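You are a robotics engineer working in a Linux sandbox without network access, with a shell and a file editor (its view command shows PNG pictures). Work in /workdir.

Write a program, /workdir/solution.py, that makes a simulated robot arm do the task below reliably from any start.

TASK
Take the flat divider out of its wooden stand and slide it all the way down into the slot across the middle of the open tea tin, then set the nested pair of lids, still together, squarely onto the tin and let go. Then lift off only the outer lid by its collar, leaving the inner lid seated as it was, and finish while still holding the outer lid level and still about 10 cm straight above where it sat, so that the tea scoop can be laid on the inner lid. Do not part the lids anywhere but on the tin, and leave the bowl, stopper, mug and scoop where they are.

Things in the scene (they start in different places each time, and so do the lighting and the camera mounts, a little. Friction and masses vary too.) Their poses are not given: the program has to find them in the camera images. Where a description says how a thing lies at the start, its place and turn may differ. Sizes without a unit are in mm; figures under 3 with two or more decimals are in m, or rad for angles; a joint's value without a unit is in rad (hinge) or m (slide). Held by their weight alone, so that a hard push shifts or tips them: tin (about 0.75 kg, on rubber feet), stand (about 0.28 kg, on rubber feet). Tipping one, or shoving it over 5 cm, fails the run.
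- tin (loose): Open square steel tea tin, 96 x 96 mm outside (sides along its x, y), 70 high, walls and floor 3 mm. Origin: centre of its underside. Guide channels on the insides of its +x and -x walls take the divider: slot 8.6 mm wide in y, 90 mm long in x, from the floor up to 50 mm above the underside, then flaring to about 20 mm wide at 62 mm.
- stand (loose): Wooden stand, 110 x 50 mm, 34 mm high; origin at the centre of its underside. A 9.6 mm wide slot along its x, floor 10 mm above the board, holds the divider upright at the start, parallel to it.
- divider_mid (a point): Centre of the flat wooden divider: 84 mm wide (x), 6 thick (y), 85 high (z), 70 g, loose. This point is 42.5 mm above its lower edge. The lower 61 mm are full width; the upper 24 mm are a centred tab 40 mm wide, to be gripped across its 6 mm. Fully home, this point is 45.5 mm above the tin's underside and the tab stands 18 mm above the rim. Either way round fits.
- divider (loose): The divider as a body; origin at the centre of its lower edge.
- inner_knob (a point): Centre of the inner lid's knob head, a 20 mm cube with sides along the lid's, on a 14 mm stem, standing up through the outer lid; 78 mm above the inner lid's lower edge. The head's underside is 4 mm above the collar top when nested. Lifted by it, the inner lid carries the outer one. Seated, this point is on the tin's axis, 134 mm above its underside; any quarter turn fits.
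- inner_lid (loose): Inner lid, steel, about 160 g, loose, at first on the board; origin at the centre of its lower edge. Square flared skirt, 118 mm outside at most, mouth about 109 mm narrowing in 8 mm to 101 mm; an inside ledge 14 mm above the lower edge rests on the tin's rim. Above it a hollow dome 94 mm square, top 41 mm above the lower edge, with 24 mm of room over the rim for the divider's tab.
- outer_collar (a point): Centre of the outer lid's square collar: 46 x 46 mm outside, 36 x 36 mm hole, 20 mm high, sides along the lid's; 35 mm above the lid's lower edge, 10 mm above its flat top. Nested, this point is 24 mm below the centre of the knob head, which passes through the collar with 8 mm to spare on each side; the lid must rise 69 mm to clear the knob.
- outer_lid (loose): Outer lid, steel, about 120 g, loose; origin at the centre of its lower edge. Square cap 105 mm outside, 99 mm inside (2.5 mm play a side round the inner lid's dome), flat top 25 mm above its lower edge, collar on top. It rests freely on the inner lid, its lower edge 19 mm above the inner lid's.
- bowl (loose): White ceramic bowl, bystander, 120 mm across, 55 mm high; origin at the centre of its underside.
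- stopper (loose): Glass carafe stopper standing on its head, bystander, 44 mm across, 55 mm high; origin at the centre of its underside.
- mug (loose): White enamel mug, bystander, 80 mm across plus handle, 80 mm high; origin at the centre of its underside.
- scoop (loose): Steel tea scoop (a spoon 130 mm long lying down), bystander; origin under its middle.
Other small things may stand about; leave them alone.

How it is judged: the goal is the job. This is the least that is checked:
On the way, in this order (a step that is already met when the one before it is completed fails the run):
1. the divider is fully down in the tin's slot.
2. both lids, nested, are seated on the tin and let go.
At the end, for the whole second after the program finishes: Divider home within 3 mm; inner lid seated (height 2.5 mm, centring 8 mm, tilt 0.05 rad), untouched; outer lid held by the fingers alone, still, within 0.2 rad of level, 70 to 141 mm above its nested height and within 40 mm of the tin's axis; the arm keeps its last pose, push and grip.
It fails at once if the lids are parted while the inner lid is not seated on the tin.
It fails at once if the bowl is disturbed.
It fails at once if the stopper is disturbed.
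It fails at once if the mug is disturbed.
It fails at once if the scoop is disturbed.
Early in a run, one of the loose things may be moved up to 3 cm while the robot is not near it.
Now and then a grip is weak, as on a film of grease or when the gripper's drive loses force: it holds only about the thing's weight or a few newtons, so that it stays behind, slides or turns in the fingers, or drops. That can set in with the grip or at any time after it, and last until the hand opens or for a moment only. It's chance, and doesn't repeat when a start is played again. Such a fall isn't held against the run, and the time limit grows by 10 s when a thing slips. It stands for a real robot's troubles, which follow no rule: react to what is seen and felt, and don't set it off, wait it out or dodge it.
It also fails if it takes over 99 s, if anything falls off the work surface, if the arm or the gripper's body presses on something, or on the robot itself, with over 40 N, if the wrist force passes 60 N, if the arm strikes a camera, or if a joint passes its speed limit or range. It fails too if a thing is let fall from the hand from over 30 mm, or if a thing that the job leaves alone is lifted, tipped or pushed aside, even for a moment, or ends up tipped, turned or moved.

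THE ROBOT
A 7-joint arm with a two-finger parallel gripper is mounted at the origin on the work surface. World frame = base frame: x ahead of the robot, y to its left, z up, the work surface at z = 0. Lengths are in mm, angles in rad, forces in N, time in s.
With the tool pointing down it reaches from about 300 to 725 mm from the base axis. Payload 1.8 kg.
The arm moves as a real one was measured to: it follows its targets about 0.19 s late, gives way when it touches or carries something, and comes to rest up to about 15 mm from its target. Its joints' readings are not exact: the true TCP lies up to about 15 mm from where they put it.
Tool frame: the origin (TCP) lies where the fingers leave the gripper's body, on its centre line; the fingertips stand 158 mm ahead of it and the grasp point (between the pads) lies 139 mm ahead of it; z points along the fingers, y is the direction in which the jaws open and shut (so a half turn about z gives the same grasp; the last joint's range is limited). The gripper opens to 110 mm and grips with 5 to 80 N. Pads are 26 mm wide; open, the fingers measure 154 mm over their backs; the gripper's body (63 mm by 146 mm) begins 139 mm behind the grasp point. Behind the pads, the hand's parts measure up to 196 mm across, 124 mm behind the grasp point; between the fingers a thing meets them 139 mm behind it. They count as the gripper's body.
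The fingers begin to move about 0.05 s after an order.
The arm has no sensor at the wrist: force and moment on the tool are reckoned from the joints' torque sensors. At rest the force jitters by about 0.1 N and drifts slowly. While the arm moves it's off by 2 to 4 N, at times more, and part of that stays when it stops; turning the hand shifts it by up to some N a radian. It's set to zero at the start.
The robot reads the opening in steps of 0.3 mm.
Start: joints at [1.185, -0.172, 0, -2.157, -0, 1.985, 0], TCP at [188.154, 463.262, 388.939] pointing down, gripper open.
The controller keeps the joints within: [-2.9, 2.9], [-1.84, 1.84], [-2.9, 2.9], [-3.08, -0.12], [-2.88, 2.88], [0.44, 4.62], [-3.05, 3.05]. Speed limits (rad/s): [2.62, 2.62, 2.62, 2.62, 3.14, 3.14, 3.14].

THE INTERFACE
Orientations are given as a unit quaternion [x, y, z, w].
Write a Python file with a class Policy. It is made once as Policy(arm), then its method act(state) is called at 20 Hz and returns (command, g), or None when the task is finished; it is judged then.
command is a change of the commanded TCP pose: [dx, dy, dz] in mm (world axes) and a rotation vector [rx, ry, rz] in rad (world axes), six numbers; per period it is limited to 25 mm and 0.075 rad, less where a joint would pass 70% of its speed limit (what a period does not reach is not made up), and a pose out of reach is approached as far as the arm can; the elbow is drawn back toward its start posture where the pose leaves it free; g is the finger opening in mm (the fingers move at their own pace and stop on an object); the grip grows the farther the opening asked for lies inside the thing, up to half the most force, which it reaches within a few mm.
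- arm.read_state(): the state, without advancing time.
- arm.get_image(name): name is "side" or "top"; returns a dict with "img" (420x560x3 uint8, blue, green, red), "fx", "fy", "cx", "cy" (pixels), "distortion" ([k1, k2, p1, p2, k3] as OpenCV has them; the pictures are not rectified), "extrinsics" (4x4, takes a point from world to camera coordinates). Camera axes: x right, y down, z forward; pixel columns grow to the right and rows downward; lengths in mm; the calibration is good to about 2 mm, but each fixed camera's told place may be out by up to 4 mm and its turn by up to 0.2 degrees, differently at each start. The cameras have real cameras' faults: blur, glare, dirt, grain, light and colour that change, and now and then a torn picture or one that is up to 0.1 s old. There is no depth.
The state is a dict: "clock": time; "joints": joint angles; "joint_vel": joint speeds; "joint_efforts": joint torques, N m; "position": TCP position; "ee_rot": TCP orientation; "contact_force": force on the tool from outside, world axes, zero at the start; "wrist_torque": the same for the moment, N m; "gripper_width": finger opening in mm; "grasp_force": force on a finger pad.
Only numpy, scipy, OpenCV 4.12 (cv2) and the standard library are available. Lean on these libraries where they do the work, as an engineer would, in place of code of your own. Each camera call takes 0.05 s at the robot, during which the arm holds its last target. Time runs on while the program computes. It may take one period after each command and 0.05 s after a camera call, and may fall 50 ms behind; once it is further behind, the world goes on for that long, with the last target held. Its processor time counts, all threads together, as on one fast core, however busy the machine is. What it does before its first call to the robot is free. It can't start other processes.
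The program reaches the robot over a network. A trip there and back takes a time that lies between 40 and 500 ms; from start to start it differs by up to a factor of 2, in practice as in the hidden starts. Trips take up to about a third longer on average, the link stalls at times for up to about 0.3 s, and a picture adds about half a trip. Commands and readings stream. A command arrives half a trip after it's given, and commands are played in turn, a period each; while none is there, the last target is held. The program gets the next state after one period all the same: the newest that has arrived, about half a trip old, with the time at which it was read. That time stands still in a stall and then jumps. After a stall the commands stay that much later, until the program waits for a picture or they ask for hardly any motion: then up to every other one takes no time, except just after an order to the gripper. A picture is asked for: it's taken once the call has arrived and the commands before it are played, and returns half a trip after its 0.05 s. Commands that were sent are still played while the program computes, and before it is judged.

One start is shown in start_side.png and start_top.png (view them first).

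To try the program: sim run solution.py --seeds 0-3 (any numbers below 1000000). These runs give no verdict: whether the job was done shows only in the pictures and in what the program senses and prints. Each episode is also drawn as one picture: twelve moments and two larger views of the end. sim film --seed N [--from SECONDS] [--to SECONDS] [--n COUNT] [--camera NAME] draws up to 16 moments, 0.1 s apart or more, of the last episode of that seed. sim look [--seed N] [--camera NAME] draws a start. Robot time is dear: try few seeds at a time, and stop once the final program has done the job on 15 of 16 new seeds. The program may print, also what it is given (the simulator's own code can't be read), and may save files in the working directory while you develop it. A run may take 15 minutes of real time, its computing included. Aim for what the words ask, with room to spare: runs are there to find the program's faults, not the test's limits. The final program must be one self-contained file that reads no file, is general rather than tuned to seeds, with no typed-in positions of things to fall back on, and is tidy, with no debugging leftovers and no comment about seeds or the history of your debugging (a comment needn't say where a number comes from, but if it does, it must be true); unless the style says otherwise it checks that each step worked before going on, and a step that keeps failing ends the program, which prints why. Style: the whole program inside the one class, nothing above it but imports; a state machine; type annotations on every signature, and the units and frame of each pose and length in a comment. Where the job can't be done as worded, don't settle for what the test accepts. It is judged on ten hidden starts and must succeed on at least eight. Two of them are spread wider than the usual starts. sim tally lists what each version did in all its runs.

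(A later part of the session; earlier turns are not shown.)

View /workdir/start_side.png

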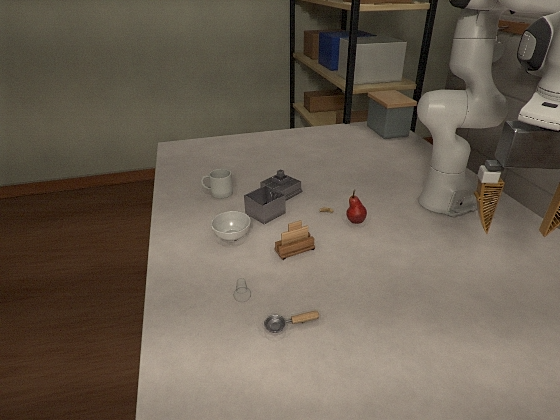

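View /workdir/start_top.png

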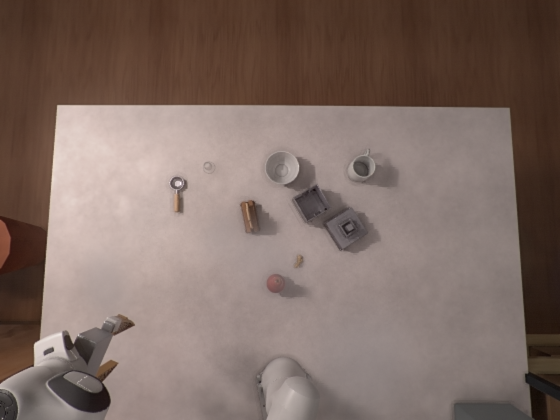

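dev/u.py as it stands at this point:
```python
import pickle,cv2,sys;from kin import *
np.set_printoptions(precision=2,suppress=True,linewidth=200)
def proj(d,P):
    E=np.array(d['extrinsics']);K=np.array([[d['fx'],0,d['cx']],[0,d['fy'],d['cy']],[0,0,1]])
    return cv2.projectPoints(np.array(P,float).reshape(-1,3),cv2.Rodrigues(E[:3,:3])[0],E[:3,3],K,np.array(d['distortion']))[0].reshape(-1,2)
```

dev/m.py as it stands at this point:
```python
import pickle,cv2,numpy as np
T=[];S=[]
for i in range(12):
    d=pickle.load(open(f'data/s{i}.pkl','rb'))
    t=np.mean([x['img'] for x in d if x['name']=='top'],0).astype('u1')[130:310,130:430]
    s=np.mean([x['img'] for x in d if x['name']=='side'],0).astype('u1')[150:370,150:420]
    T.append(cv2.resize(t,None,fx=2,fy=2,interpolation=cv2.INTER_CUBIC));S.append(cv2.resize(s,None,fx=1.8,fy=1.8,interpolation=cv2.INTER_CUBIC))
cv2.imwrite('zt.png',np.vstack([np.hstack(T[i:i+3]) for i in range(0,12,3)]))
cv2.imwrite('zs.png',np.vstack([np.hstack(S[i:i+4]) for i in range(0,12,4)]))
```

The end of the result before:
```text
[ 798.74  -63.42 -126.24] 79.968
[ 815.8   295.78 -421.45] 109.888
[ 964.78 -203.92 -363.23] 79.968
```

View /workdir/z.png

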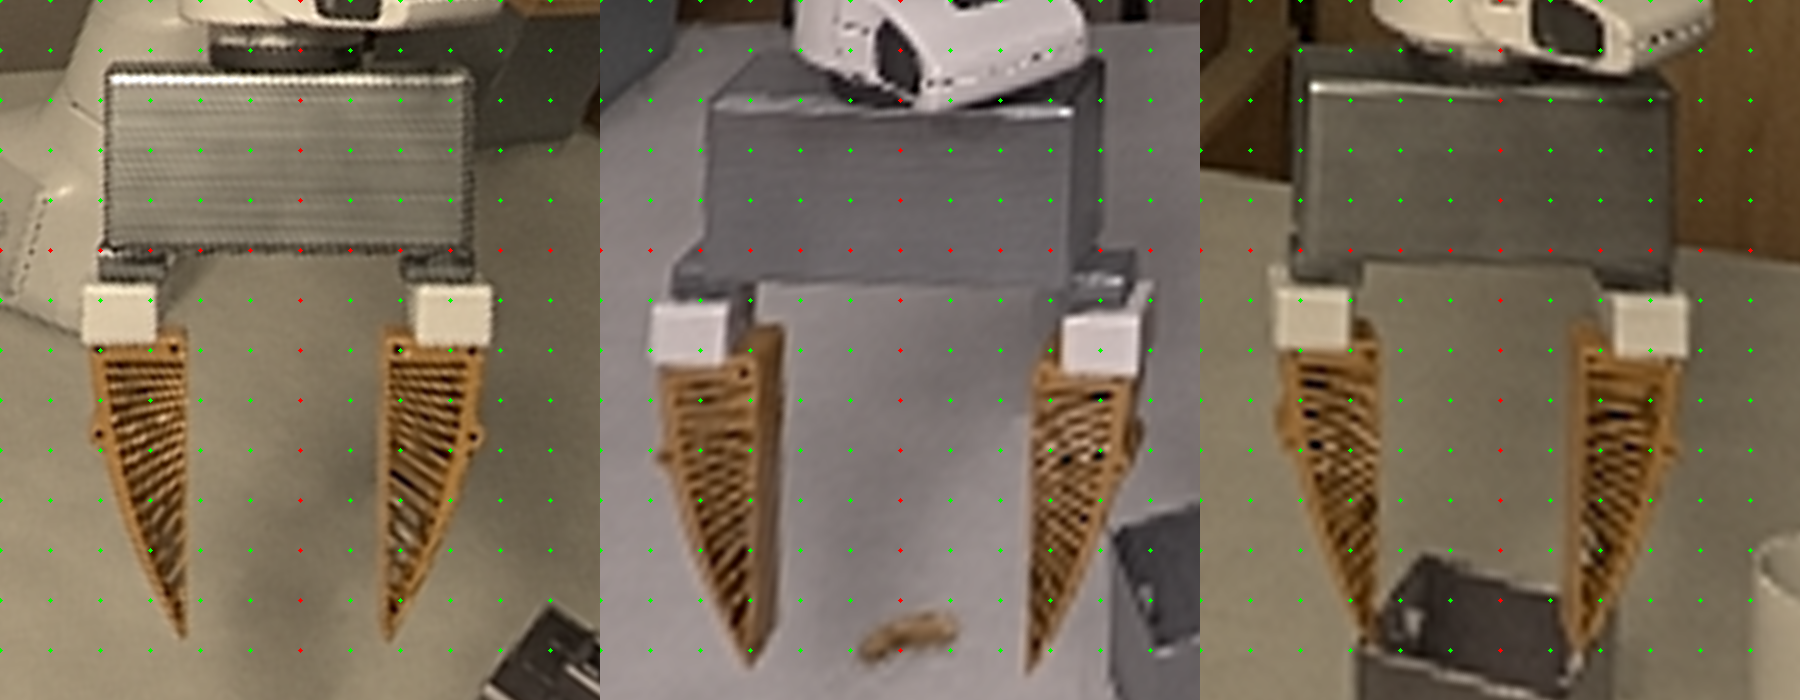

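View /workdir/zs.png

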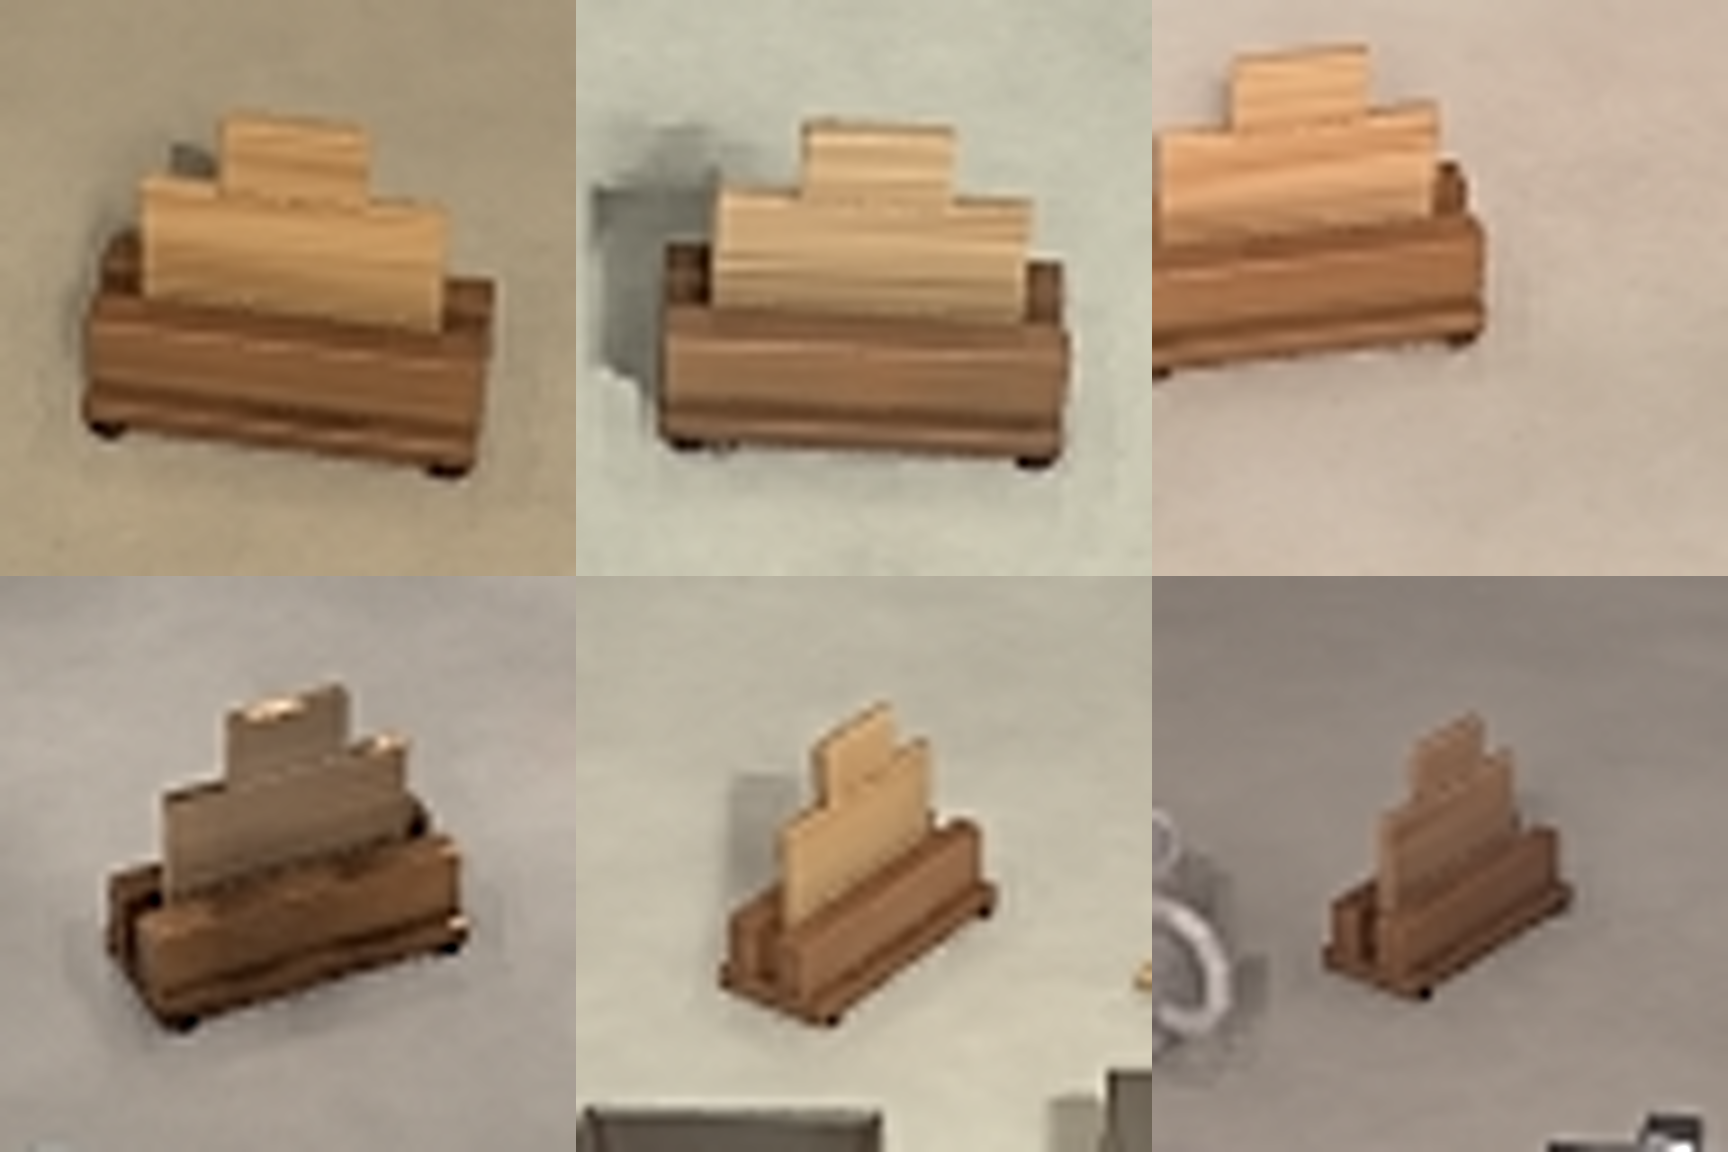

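```bash
cd /workdir; cat > dev/vis.py <<'E'
from typing import Any, Generator, Optional

import cv2
import numpy as np
from scipy.spatial import ConvexHull
from scipy.spatial.transform import Rotation


class Vis:
    LINKS = ((0, 333, 0), (0, 0, -1), (0, 316, 1), (82.5, 0, 1), (-82.5, 384, -1), (0, 0, 1), (88, 0, 1))
    TCP_OFFSET = 190.5
    SLOT = {"joints": slice(0, 7), "side": slice(7, 13), "top": slice(13, 19), "tin": slice(19, 25),
            "stand": slice(25, 31), "divider": slice(31, 37), "lids": slice(37, 43), "outer": slice(43, 49)}
    FING=np.array([37,38.5,35,23,12,1.5,13,13,12,41,15.5,39,15,31.5,73,-72,0.])

    def __init__(self) -> None:
        cv2.setNumThreads(1)
        self.shapes = self._build_shapes()
        self.est = np.zeros(49)
        self.cov = np.diag(np.r_[[0.008] * 7, ([2.5] * 3 + [0.002] * 3) * 2, np.ones(30)] ** 2)
        self.anchor = {}
        self.held = None

    @staticmethod
    def _pose(position, turn=(0, 0, 0)):
        pose = np.eye(4)
        pose[:3, :3] = cv2.Rodrigues(np.array(turn, float))[0]
        pose[:3, 3] = position
        return pose

    @staticmethod
    def _apply(pose, points):
        return np.asarray(points, float) @ pose[:3, :3].T + pose[:3, 3]

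    def _chain(self, joints):
        pose, frames = np.eye(4), []
        for (reach, rise, twist), angle in zip(self.LINKS, joints):
            ca, c, s = 1 - abs(twist), np.cos(angle), np.sin(angle)
            pose = pose @ [[c, -s, 0, reach], [s * ca, c * ca, -twist, -rise * twist],
                           [s * twist, c * twist, ca, rise * ca], [0, 0, 0, 1]]
            frames.append(pose)
        return np.array(frames + [pose @ self._pose((0, 0, self.TCP_OFFSET))])

    @staticmethod
    def _jacobian(frames, point):
        axes = frames[:7, :3, 2]
        return np.c_[np.cross(axes, point - frames[:7, :3, 3]), axes].T

    @staticmethod
    def _box(x, y, z):
        x, y = [(-v, v) if np.isscalar(v) else v for v in (x, y)]
        return np.array([(a, b, c) for a in x for b in y for c in z], float)

    def _ring(self, outer, inner, z):
        return [self._box(outer, (s * inner, s * outer), z) for s in (-1, 1)] + \
               [self._box((s * inner, s * outer), inner, z) for s in (-1, 1)]

    def _build_shapes(self):
        box = self._box
        cap = [box(52.5, 52.5, (19, 44))] + self._ring(23, 18, (44, 64))
        parts = {
            "tin": self._ring(48, 45, (0, 70)),
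            "stand": [box(55, 25, (3, 10)), box(55, (4.8, 17), (10, 34)), box(55, (-17, -4.8), (10, 34))],
            "divider": [box(42, 3, (0, 61)), box(20, 3, (61, 85))],
            "lids": cap + [np.r_[box(58, 58, (0,)), box(53.5, 53.5, (9,))], box(10, 10, (68, 88))],
            "outer": cap,
        }
        return {name: self._sample_edges(p) for name, p in parts.items()}

    def _hand_shape(self, opening, f=None):
        f=self.FING if f is None else f
        outline = np.array([(0, f[0]), (f[1], f[0]), (f[2], 75), (f[3], 110), (f[4], 135), (f[5], 158), (0, 158)])
        finger = np.array([(x*(f[6] if z<100 else f[7]), y, z) for x in (-1, 1) for y, z in outline])
        block = self._box(f[12], (f[8], f[9]), (f[10], f[11]))
        jaw = [(part + (0, opening / 2, 0)) * (1, s, 1) for part in (finger, block) for s in (-1, 1)]
        return self._sample_edges(jaw + [self._box(f[13], f[14], (f[15], f[16]))])

    @staticmethod
    def _sample_edges(parts):
        hulls = [ConvexHull(part) for part in parts]
        rows = []
        for index, hull in enumerate(hulls):
            for i, j in zip(*np.nonzero(hull.neighbors > np.arange(len(hull.neighbors))[:, None])):
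                one, two = hull.equations[i, :3], hull.equations[hull.neighbors[i, j], :3]
                if one @ two > 0.9:
                    continue
                a, b = hull.points[np.delete(hull.simplices[i], j)]
                length = np.linalg.norm(b - a)
                count = int(length / 6)
                for share in (np.arange(count) + 0.5) / max(count, 1):
                    rows.append(np.r_[a + share * (b - a), (b - a) / length, one, two, index])
        rows = np.array(rows)
        planes = [np.unique(hull.equations.round(6), axis=0) for hull in hulls]
        for index, plane in enumerate(planes):
            inside = (rows[:, :3] @ plane[:, :3].T + plane[:, 3]).max(1) < 0.01
            rows = rows[~inside | (rows[:, 12] == index)]
        return {"points": rows[:, :3], "along": rows[:, 3:6], "faces": rows[:, 6:12].reshape(-1, 2, 3), "planes": planes, "part":rows[:,12]}

    @staticmethod
    def _blocked(shape, points, eye):
        hit = np.zeros(len(points), bool)
        for plane in shape["planes"]:
            start = points @ plane[:, :3].T + plane[:, 3] + 0.05
            slope = plane[:, :3] @ eye + plane[:, 3] + 0.05 - start + 1e-9
            cross = -start / slope
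            hit |= np.where(slope < 0, cross, 0).max(1).clip(0) < np.where(slope > 0, cross, 1).min(1)
        return hit

    def _view(self, name, picture, state):
        colour = cv2.cvtColor(picture["img"].astype(np.float32), cv2.COLOR_BGR2YCrCb) * np.float32([1, 2, 2])
        colour = cv2.GaussianBlur(colour, (0, 0), 0.6)
        slopes = np.dstack([cv2.Scharr(colour, cv2.CV_32F, dx, 1 - dx, scale=1 / 32) for dx in (1, 0)])
        return dict(picture, name=name, colour=colour, slopes=slopes, joints=np.array(state["joints"]),
                    hand=self._hand_shape(state["gripper_width"]))

    def _camera(self, view):
        told, error = np.linalg.inv(view["extrinsics"]), self.est[self.SLOT[view["name"]]]
        pose = self._pose(told[:3, 3] + error[:3], error[3:])
        pose[:3, :3] = pose[:3, :3] @ told[:3, :3]
        return pose

    def _project(self, view, points):
        local = self._apply(np.linalg.inv(self._camera(view)), points)
        x, y = local[..., 0] / local[..., 2], local[..., 1] / local[..., 2]
        k1, k2, p1, p2, k3 = view["distortion"]
        r2 = x * x + y * y
        gain = 1 + r2 * (k1 + r2 * (k2 + r2 * k3)) + 2 * (p1 * y + p2 * x)
        return np.stack([view["fx"] * (x * gain + p2 * r2) + view["cx"], view["fy"] * (y * gain + p1 * r2) + view["cy"]], -1)

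    def _local_pose(self, name):
        error, anchor = self.est[self.SLOT[name]], self.anchor[name]
        pose = self._pose(anchor[:3, 3] + error[:3], error[3:])
        pose[:3, :3] = pose[:3, :3] @ anchor[:3, :3]
        return pose

    def _body(self, name, joints):
        jacobian = np.zeros((6, len(self.est)))
        if name not in ("hand", self.held):
            jacobian[:, self.SLOT[name]] = np.eye(6)
            return self._local_pose(name), jacobian
        frames = self._chain(joints + self.est[:7])
        pose = frames[7]
        if name != "hand":
            jacobian[:, self.SLOT[name]] = np.kron(np.eye(2), pose[:3, :3])
            pose = pose @ self._local_pose(name)
        jacobian[:, :7] = self._jacobian(frames, pose[:3, 3])
        return pose, jacobian

    def _place(self, name, pose, spread):
        slot = self.SLOT[name]
        self.anchor[name] = pose
        self.est[slot] = self.cov[slot] = self.cov[:, slot] = 0
        self.cov[slot, slot] = np.diag(np.square(spread))

    def _shape(self, name, view):
        return view["hand"] if name == "hand" else self.shapes[name]

    def _behind_arm(self, view, points):
        frames = self._chain(view["joints"] + self.est[:7])
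        eye = self._camera(view)[:3, 3]
        knots = frames[[1, 3, 4, 6], :3, 3]
        balls = np.concatenate([np.linspace(a, b, 8) for a, b in zip(knots, knots[1:])] +
                               [self._apply(frames[4], [(0, 70, -150), (0, 60, -50)]),
                                self._apply(frames[7], [(0, 0, -240), (0, 0, -140), (35, 35, -120)])])
        rays = (points - eye) / np.linalg.norm(points - eye, axis=1)[:, None]
        depth = rays @ (balls - eye).T
        miss = np.square(balls - eye).sum(1) - depth ** 2
        return ((miss < 68 ** 2) & (depth < np.linalg.norm(points - eye, axis=1)[:, None])).any(1)

    def _visible(self, name, pose, view, shape=None):
        shape, eye = shape or self._shape(name, view), self._camera(view)[:3, 3]
        local_eye = self._apply(np.linalg.inv(pose), eye)
        facing = np.einsum("nkj,nj->nk", shape["faces"], local_eye - shape["points"]) > 0
        keep = np.flatnonzero(facing.any(1))
        keep = keep[~self._blocked(shape, shape["points"][keep], local_eye)]
        points = self._apply(pose, shape["points"][keep])
        pixels = self._project(view, points)
        seen = ((pixels > 4) & (pixels < np.array(view["img"].shape[1::-1]) - 5)).all(1) & ~self._behind_arm(view, points)
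        for other in {"hand", *self.anchor} - {name}:
            back = np.linalg.inv(self._body(other, view["joints"])[0])
            seen &= ~self._blocked(self._shape(other, view), self._apply(back, points), self._apply(back, eye))
        keep = keep[seen]
        return {"points": shape["points"][keep], "along": shape["along"][keep], "outline": ~facing[keep].all(1), "keep":keep}

    def _image_edges(self, edges, pose, view):
        pixels = self._project(view, self._apply(pose, edges["points"]))
        tangent = self._project(view, self._apply(pose, edges["points"] + edges["along"])) - pixels
        normal = tangent[:, ::-1] * (1, -1) / (np.linalg.norm(tangent, axis=1)[:, None] + 1e-9)
        return pixels, normal

    @staticmethod
    def _contrast(view, pixels, normal):
        """pixels (n, k, 2), normal (n, 2)."""
        where = pixels.astype(np.float32)
        dx, dy = (cv2.remap(s, where, None, cv2.INTER_CUBIC) for s in view["split"])
        nx, ny = normal.astype(np.float32).T[..., None, None]
        across, along = np.linalg.norm(dx * nx + dy * ny, axis=2), np.linalg.norm(dx * ny - dy * nx, axis=2)
        return across, along

    def _match(self, edges, pose, view, reach):
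        if len(edges["points"]) < 15:
            return 0.0, np.zeros(2)
        pixels, normal = self._image_edges(edges, pose, view)
        shifts = np.mgrid[-reach:reach + 1, -reach:reach + 1].reshape(2, -1).T
        across, along = self._contrast(view, pixels[:, None] + shifts, normal)
        score = ((across - along) / (across + along + 6)).mean(0)
        best = score.argmax()
        return float(score[best]), shifts[best]

    def _candidates(self, name, rest, level, turn, views, centre, half):
        shape, cell = self.shapes[name], 3.0
        points = self._apply(rest, shape["points"])
        along = shape["along"] @ rest[:3, :3].T
        flat = (abs(points[:, 2] - level) < 0.1) & (abs(along[:, 2]) < 0.1)
        spots, heading = points[flat, :2] @ (1, 1j), along[flat, :2] @ (1, 1j)
        margin = 30
        xs, ys = (c + np.arange(-h - margin * cell, h + margin * cell, cell) for c, h in zip(centre, half))
        grid = np.dstack([*np.meshgrid(xs, ys), np.full((len(ys), len(xs)), level)])
        field = 0
        for view in views:
            plan = cv2.remap(view["colour"], self._project(view, grid).astype(np.float32), None, cv2.INTER_LINEAR)
            slope = cv2.Scharr(plan, cv2.CV_32F, 1, 0, scale=1 / 32) + 1j * cv2.Scharr(plan, cv2.CV_32F, 0, 1, scale=1 / 32)
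            square = (slope ** 2).sum(2)
            field = field - square / (abs(square) + 9)
        yaws = np.arange(0, turn - 0.01, np.pi / 36)
        votes = []
        for yaw in yaws:
            kernel = np.zeros((2 * margin + 1,) * 2, np.complex64)
            at = spots * np.exp(1j * yaw) / cell + margin * (1 + 1j)
            np.add.at(kernel, (at.imag.round().astype(int), at.real.round().astype(int)), (heading * np.exp(1j * yaw)) ** 2)
            votes.append(sum(cv2.filter2D(np.float32(part(field)), -1, np.float32(part(kernel))) for part in (np.real, np.imag)))
        votes = np.array(votes)[:, margin:-margin, margin:-margin]
        best = votes.max(0)
        rows, cols = np.nonzero(best == cv2.dilate(best, np.ones((5, 5))))
        order = np.argsort(-best[rows, cols])[:12]
        return [self._pose((xs[c + margin], ys[r + margin], 0), (0, 0, yaws[votes[:, r, c].argmax()])) @ rest
                for r, c in zip(rows[order], cols[order])]

    def _update(self, views, names, reach=2):
        prior, jobs, quality = self.est.copy(), [], {}
        for view in views:
            for name in names:
                pose = self._body(name, view["joints"])[0]
                edges = self._visible(name, pose, view)
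                score, shift = self._match(edges, pose, view, reach if np.isscalar(reach) else reach[name,view['name']])
                quality[name, view["name"]] = score,len(edges['points'])
                if score > 0.2:
                    jobs.append((view, name, edges, shift))
        self.dbg=[]
        for sweep in range(4):
            info, pull = np.zeros_like(self.cov), np.zeros_like(self.est)
            for view, name, edges, shift in jobs:
                rows, misfit, weight, normal = self._measure(view, name, edges, shift * (sweep == 0), (1.5,1.2,0.8,0.6)[sweep])
                misfit = misfit + rows @ (self.est - prior)
                weighted = rows.T * weight
                common = weighted @ normal @ np.linalg.inv((normal.T * weight) @ normal + np.eye(2) / 0.15 ** 2)
                weighted = weighted - common @ (normal.T * weight)
                info += weighted @ rows
                pull += weighted @ misfit
            after = np.linalg.solve(np.eye(len(prior)) + self.cov @ info, self.cov)
            self.est = prior + after @ pull
        self.cov = (after + after.T) / 2
        return quality

    def _measure(self, view, name, edges, shift, window):
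        pose, jacobian = self._body(name, view["joints"])
        pixels, normal = self._image_edges(edges, pose, view)
        steps = np.arange(-10, 11) * 0.25
        across, along = self._contrast(view, (pixels + shift)[:, None] + steps[:, None] * normal[:, None], normal)
        left, mid, right = across[:, :-2], across[:, 1:-1], across[:, 2:]
        clear = (mid - along[:, 1:-1]).clip(0) / (mid + 6)
        merit = ((mid > left) & (mid >= right)) * clear / (1 + (steps[1:-1] / window) ** 2) ** 2
        pick = np.arange(len(merit)), merit.argmax(1)
        offset = steps[1:-1][pick[1]] + (0.125 * (right - left) / (2 * mid - left - right + 1e-6))[pick].clip(-0.25, 0.25)
        weight = merit[pick] * np.where(edges["outline"], 1, 0.4) / 0.4 ** 2
        points = self._apply(pose, edges["points"])
        push = np.einsum("nkj,nj->nk", self._project(view, points[:, None] + np.eye(3)) - pixels[:, None], normal)
        rows = np.c_[push, np.cross(points - pose[:3, 3], push)] @ jacobian
        rows[:, self.SLOT[view["name"]]] = -np.c_[push, np.cross(points - self._camera(view)[:3, 3], push)]
        self.last=(pixels,normal,offset,weight,push)
        return rows, offset + normal @ shift, weight, normal
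E
sed -i 's/slopes = np.dstack(\[\(.*\)\])$/slopes = [\1]/; s/view\["split"\]/view["slopes"]/' dev/vis.py
cat > dev/t1.py <<'E'
from u import *;from vis import Vis;import time
def draw(V,v,name,names=None,k=6,h=40):
    pose=V._body(name,v['joints'])[0];c=V._project(v,V._apply(pose,[0,0,40 if name!='hand' else 60]))
    M=np.array([[k,0,k*(h-c[0])],[0,k,k*(h-c[1])]]);im=cv2.warpAffine(v['img'],M,(2*h*k,2*h*k),flags=cv2.INTER_CUBIC)
    for n in names or [name]:
        pose=V._body(n,v['joints'])[0];e=V._visible(n,pose,v)
        for p,o in zip(V._project(v,V._apply(pose,e['points'])),e['outline']): cv2.circle(im,tuple(int(round(x)) for x in M@np.r_[p,1]),1,(0,255,0) if o else (255,255,0),-1)
    return im
def detect(V,views,verbose=True):
    side,top=views
    for name,level,turn in (('lids',44,np.pi/2),('tin',70,np.pi/2),('stand',34,np.pi)):
        C=V._candidates(name,np.eye(4),level,turn,[top],(510,0),(240,450))
        S=[]
        for c in C:
            s=[V._match(V._visible(name,c,v),c,v,r)[0] for v,r in ((side,4),(top,1))]
            if name=='stand': d=c@V._pose((0,0,10));s[0]=(s[0]+V._match(V._visible('divider',d,side),d,side,4)[0])/2
            S.append(s)
        S=np.array(S);o=np.argsort(-S.sum(1));b=C[o[0]]
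        far=[i for i in o if np.linalg.norm(C[i][:2,3]-b[:2,3])>30]
        if verbose:print(' ',name,o[0],b[:2,3],S[o[0]],S[o[1]],S[far[0]] if far else None)
        V._place(name,b,[8,8,.1,.001,.001,.08])
    V._place('divider',V.anchor['stand']@V._pose((0,0,10)),[8,8,.1,.001,.001,.08])
if __name__=='__main__':
  A=[]
  for i in range(12):
    d=pickle.load(open(f'data/s{i}.pkl','rb'));V=Vis();t=time.time()
    views=[V._view(x['name'],x,x['state']) for x in d[:2]]
    detect(V,views);t1=time.time()
    N=['tin','lids','stand','divider']
    q=V._update(views,N,{(n,c):4 if c=='side' else 1 for n in N for c in('side','top')})
    print(i,'%.2f %.2f'%(t1-t,time.time()-t1),V.est[7:19]*([1,1,1,1e3,1e3,1e3]*2),np.array([x[0] for x in q.values()]))
    X=np.linalg.inv(V._local_pose('stand'))@V._local_pose('divider');print('   div in stand',X[:3,3],X[1,0].round(3))
    A.append(np.hstack([draw(V,v,n,[n]+['divider']*(n=='stand'),5,32) for v in views for n in N[:3]]))
  cv2.imwrite('z.png',np.vstack(A[:6]));cv2.imwrite('zs.png',np.vstack(A[6:]))
E
OMP_NUM_THREADS=1 python3 dev/t1.py
```

```text
  lids 0 [444. -48.] [0.37 0.43] [0.36 0.39] [0.23 0.16]
  tin 1 [510. 342.] [0.53 0.35] [0.47 0.23] [0.21 0.43]
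  stand 1 [ 519. -174.] [0.34 0.41] [0.33 0.39] [0.2  0.34]
0 5.74 0.19 [ 2.22  1.76  1.65 -1.58 -0.77 -0.08 -1.91 -0.98  1.23 -1.88  0.75  0.94] [0.53 0.37 0.4  0.32 0.35 0.43 0.41 0.31]
   div in stand [-0.52  0.81 10.  ] -0.01
  lids 1 [591. -51.] [0.33 0.41] [0.34 0.37] [0.15 0.23]
  tin 0 [ 591. -216.] [0.6  0.48] [0.55 0.35] [0.29 0.35]
  stand 2 [609. 201.] [0.34 0.3 ] [0.31 0.22] [0.31 0.22]
1 5.11 0.16 [-2.18  0.16  0.75  0.68  1.02  0.72  0.66 -1.37  2.88 -0.64 -0.12 -2.  ] [0.6  0.33 0.4  0.38 0.48 0.41 0.3  0.05]
   div in stand [ 0.21 -5.98 10.02] -0.058
  lids 0 [441. 132.] [0.4  0.35] [0.22 0.23] [0.22 0.23]
  tin 0 [558. -21.] [0.57 0.45] [0.21 0.29] [0.21 0.29]
  stand 0 [ 588. -246.] [0.33 0.36] [0.34 0.22] [0.29 0.17]
2 5.76 0.18 [-1.3  -1.34  1.27 -1.98  1.68 -0.19  0.55  1.1   0.94  0.52  1.07 -0.3 ] [0.57 0.4  0.4  0.31 0.45 0.35 0.35 0.34]
   div in stand [-1.33  4.65 10.  ] -0.083
  lids 4 [471.  12.] [0.37 0.37] [0.38 0.37] [0.29 0.23]
  tin 1 [ 552. -138.] [0.5  0.42] [0.52 0.36] [0.16 0.35]
  stand 1 [597. 273.] [0.38 0.39] [0.32 0.26] [0.35 0.21]
3 6.02 0.20 [ 0.4  -1.58 -2.2   0.08 -0.51  0.3  -0.16  1.   -1.54  0.63  0.25  0.31] [0.5  0.37 0.5  0.38 0.42 0.37 0.37 0.1 ]
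   div in stand [ 0.34 -0.79 10.  ] -0.029
  lids 0 [618. 114.] [0.31 0.33] [0.19 0.26] [0.19 0.26]
  tin 0 [540. -75.] [0.57 0.47] [0.2  0.33] [0.2  0.33]
  stand 0 [ 597. -306.] [0.29 0.36] [0.29 0.35] [0.21 0.21]
4 5.75 0.20 [-1.2   2.06  3.01 -2.32  1.3  -2.24  0.32 -1.37  0.37 -1.13  0.45  0.97] [0.57 0.31 0.37 0.28 0.47 0.33 0.36 0.27]
   div in stand [ 0.69 -1.09 10.  ] -0.03
  lids 1 [ 423. -345.] [0.39 0.33] [0.38 0.32] [0.23 0.26]
  tin 0 [558. 252.] [0.66 0.48] [0.66 0.31] [0.4 0.3]
  stand 4 [633. -45.] [0.31 0.35] [0.3  0.25] [0.26 0.17]
5 6.00 0.21 [ 0.57  1.83  0.48 -1.69  0.87 -0.89  0.11 -1.26  0.51 -1.38  0.47  0.93] [0.66 0.39 0.27 0.39 0.48 0.33 0.34 0.27]
   div in stand [-0.46  0.7  10.01] 0.001
  lids 0 [ 564. -330.] [0.41 0.27] [0.39 0.22] [0.4 0.1]
  tin 0 [444. 132.] [0.51 0.29] [0.5  0.16] [0.28 0.2 ]
  stand 4 [618.  69.] [0.31 0.32] [0.33 0.21] [0.29 0.12]
6 5.93 0.17 [-0.25 -1.4   0.54  0.27 -0.1   0.38 -0.15  0.99 -2.78  0.66  0.31 -0.2 ] [0.51 0.41 0.39 0.38 0.29 0.27 0.32 0.25]
   div in stand [ 0.15 -0.6  10.03] 0.004
  lids 0 [426. 105.] [0.44 0.37] [0.24 0.26] [0.24 0.26]
  tin 0 [615. 120.] [0.64 0.46] [0.38 0.19] [0.19 0.34]
  stand 1 [ 501. -111.] [0.32 0.41] [0.28 0.29] [0.28 0.17]
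7 5.74 0.21 [-2.08  0.46 -0.54 -1.27  0.96 -2.03  0.42  0.15  4.87 -0.47  0.66  0.57] [0.64 0.44 0.39 0.35 0.46 0.37 0.4  0.18]
   div in stand [-3.89 -3.93 10.  ] 0.019
  lids 1 [ 525. -240.] [0.39 0.35] [0.39 0.32] [0.2  0.24]
  tin 0 [486.  27.] [0.57 0.46] [0.34 0.25] [0.34 0.25]
  stand 0 [549. 336.] [0.39 0.39] [0.35 0.3 ] [0.35 0.3 ]
8 5.26 0.18 [ 1.52  0.86 -1.35  0.49 -0.85  0.8  -0.32 -0.08 -1.3  -1.3  -0.2  -0.11] [0.57 0.39 0.46 0.43 0.46 0.35 0.35 0.18]
   div in stand [0.68 1.19 9.99] -0.01
  lids 0 [594.   6.] [0.29 0.33] [0.31 0.17] [0.31 0.17]
  tin 0 [549. 174.] [0.52 0.44] [0.14 0.31] [0.14 0.31]
  stand 6 [606.  39.] [0.29 0.3 ] [0.34 0.21] [0.27 0.26]
9 5.65 0.13 [ 1.33  0.88  3.42 -1.88  0.36  1.08 -0.88 -0.32  1.74 -1.13  0.97 -0.37] [0.52 0.39 0.45 0.13 0.44 0.32 0.3  0.15]
   div in stand [-2.49 -6.83  9.99] 0.041
  lids 0 [594. -48.] [0.37 0.41] [0.28 0.23] [0.19 0.26]
  tin 0 [429. 180.] [0.53 0.43] [0.29 0.36] [0.29 0.36]
  stand 3 [ 450. -246.] [0.32 0.47] [0.32 0.43] [0.19 0.29]
10 5.45 0.20 [ 1.58  1.78  1.62 -2.73 -0.02 -0.31 -0.8  -0.65  2.49 -0.95  0.06  1.02] [0.53 0.37 0.35 0.31 0.43 0.41 0.47 0.27]
   div in stand [-0.98 -3.2  10.01] 0.032
  lids 0 [ 537. -306.] [0.34 0.39] [0.34 0.37] [0.21 0.26]
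  tin 0 [534. -36.] [0.57 0.44] [0.25 0.31] [0.25 0.31]
  stand 2 [534. 219.] [0.36 0.42] [0.37 0.32] [0.24 0.31]
11 5.83 0.19 [-2.78  1.95 -0.91 -1.42  1.58 -0.49  1.74 -0.68  1.47 -0.82 -0.5  -1.6 ] [0.57 0.34 0.47 0.36 0.44 0.39 0.41 0.15]
   div in stand [ 0.8   2.47 10.  ] 0.013
```

View /workdir/z.png

View /workdir/zs.png

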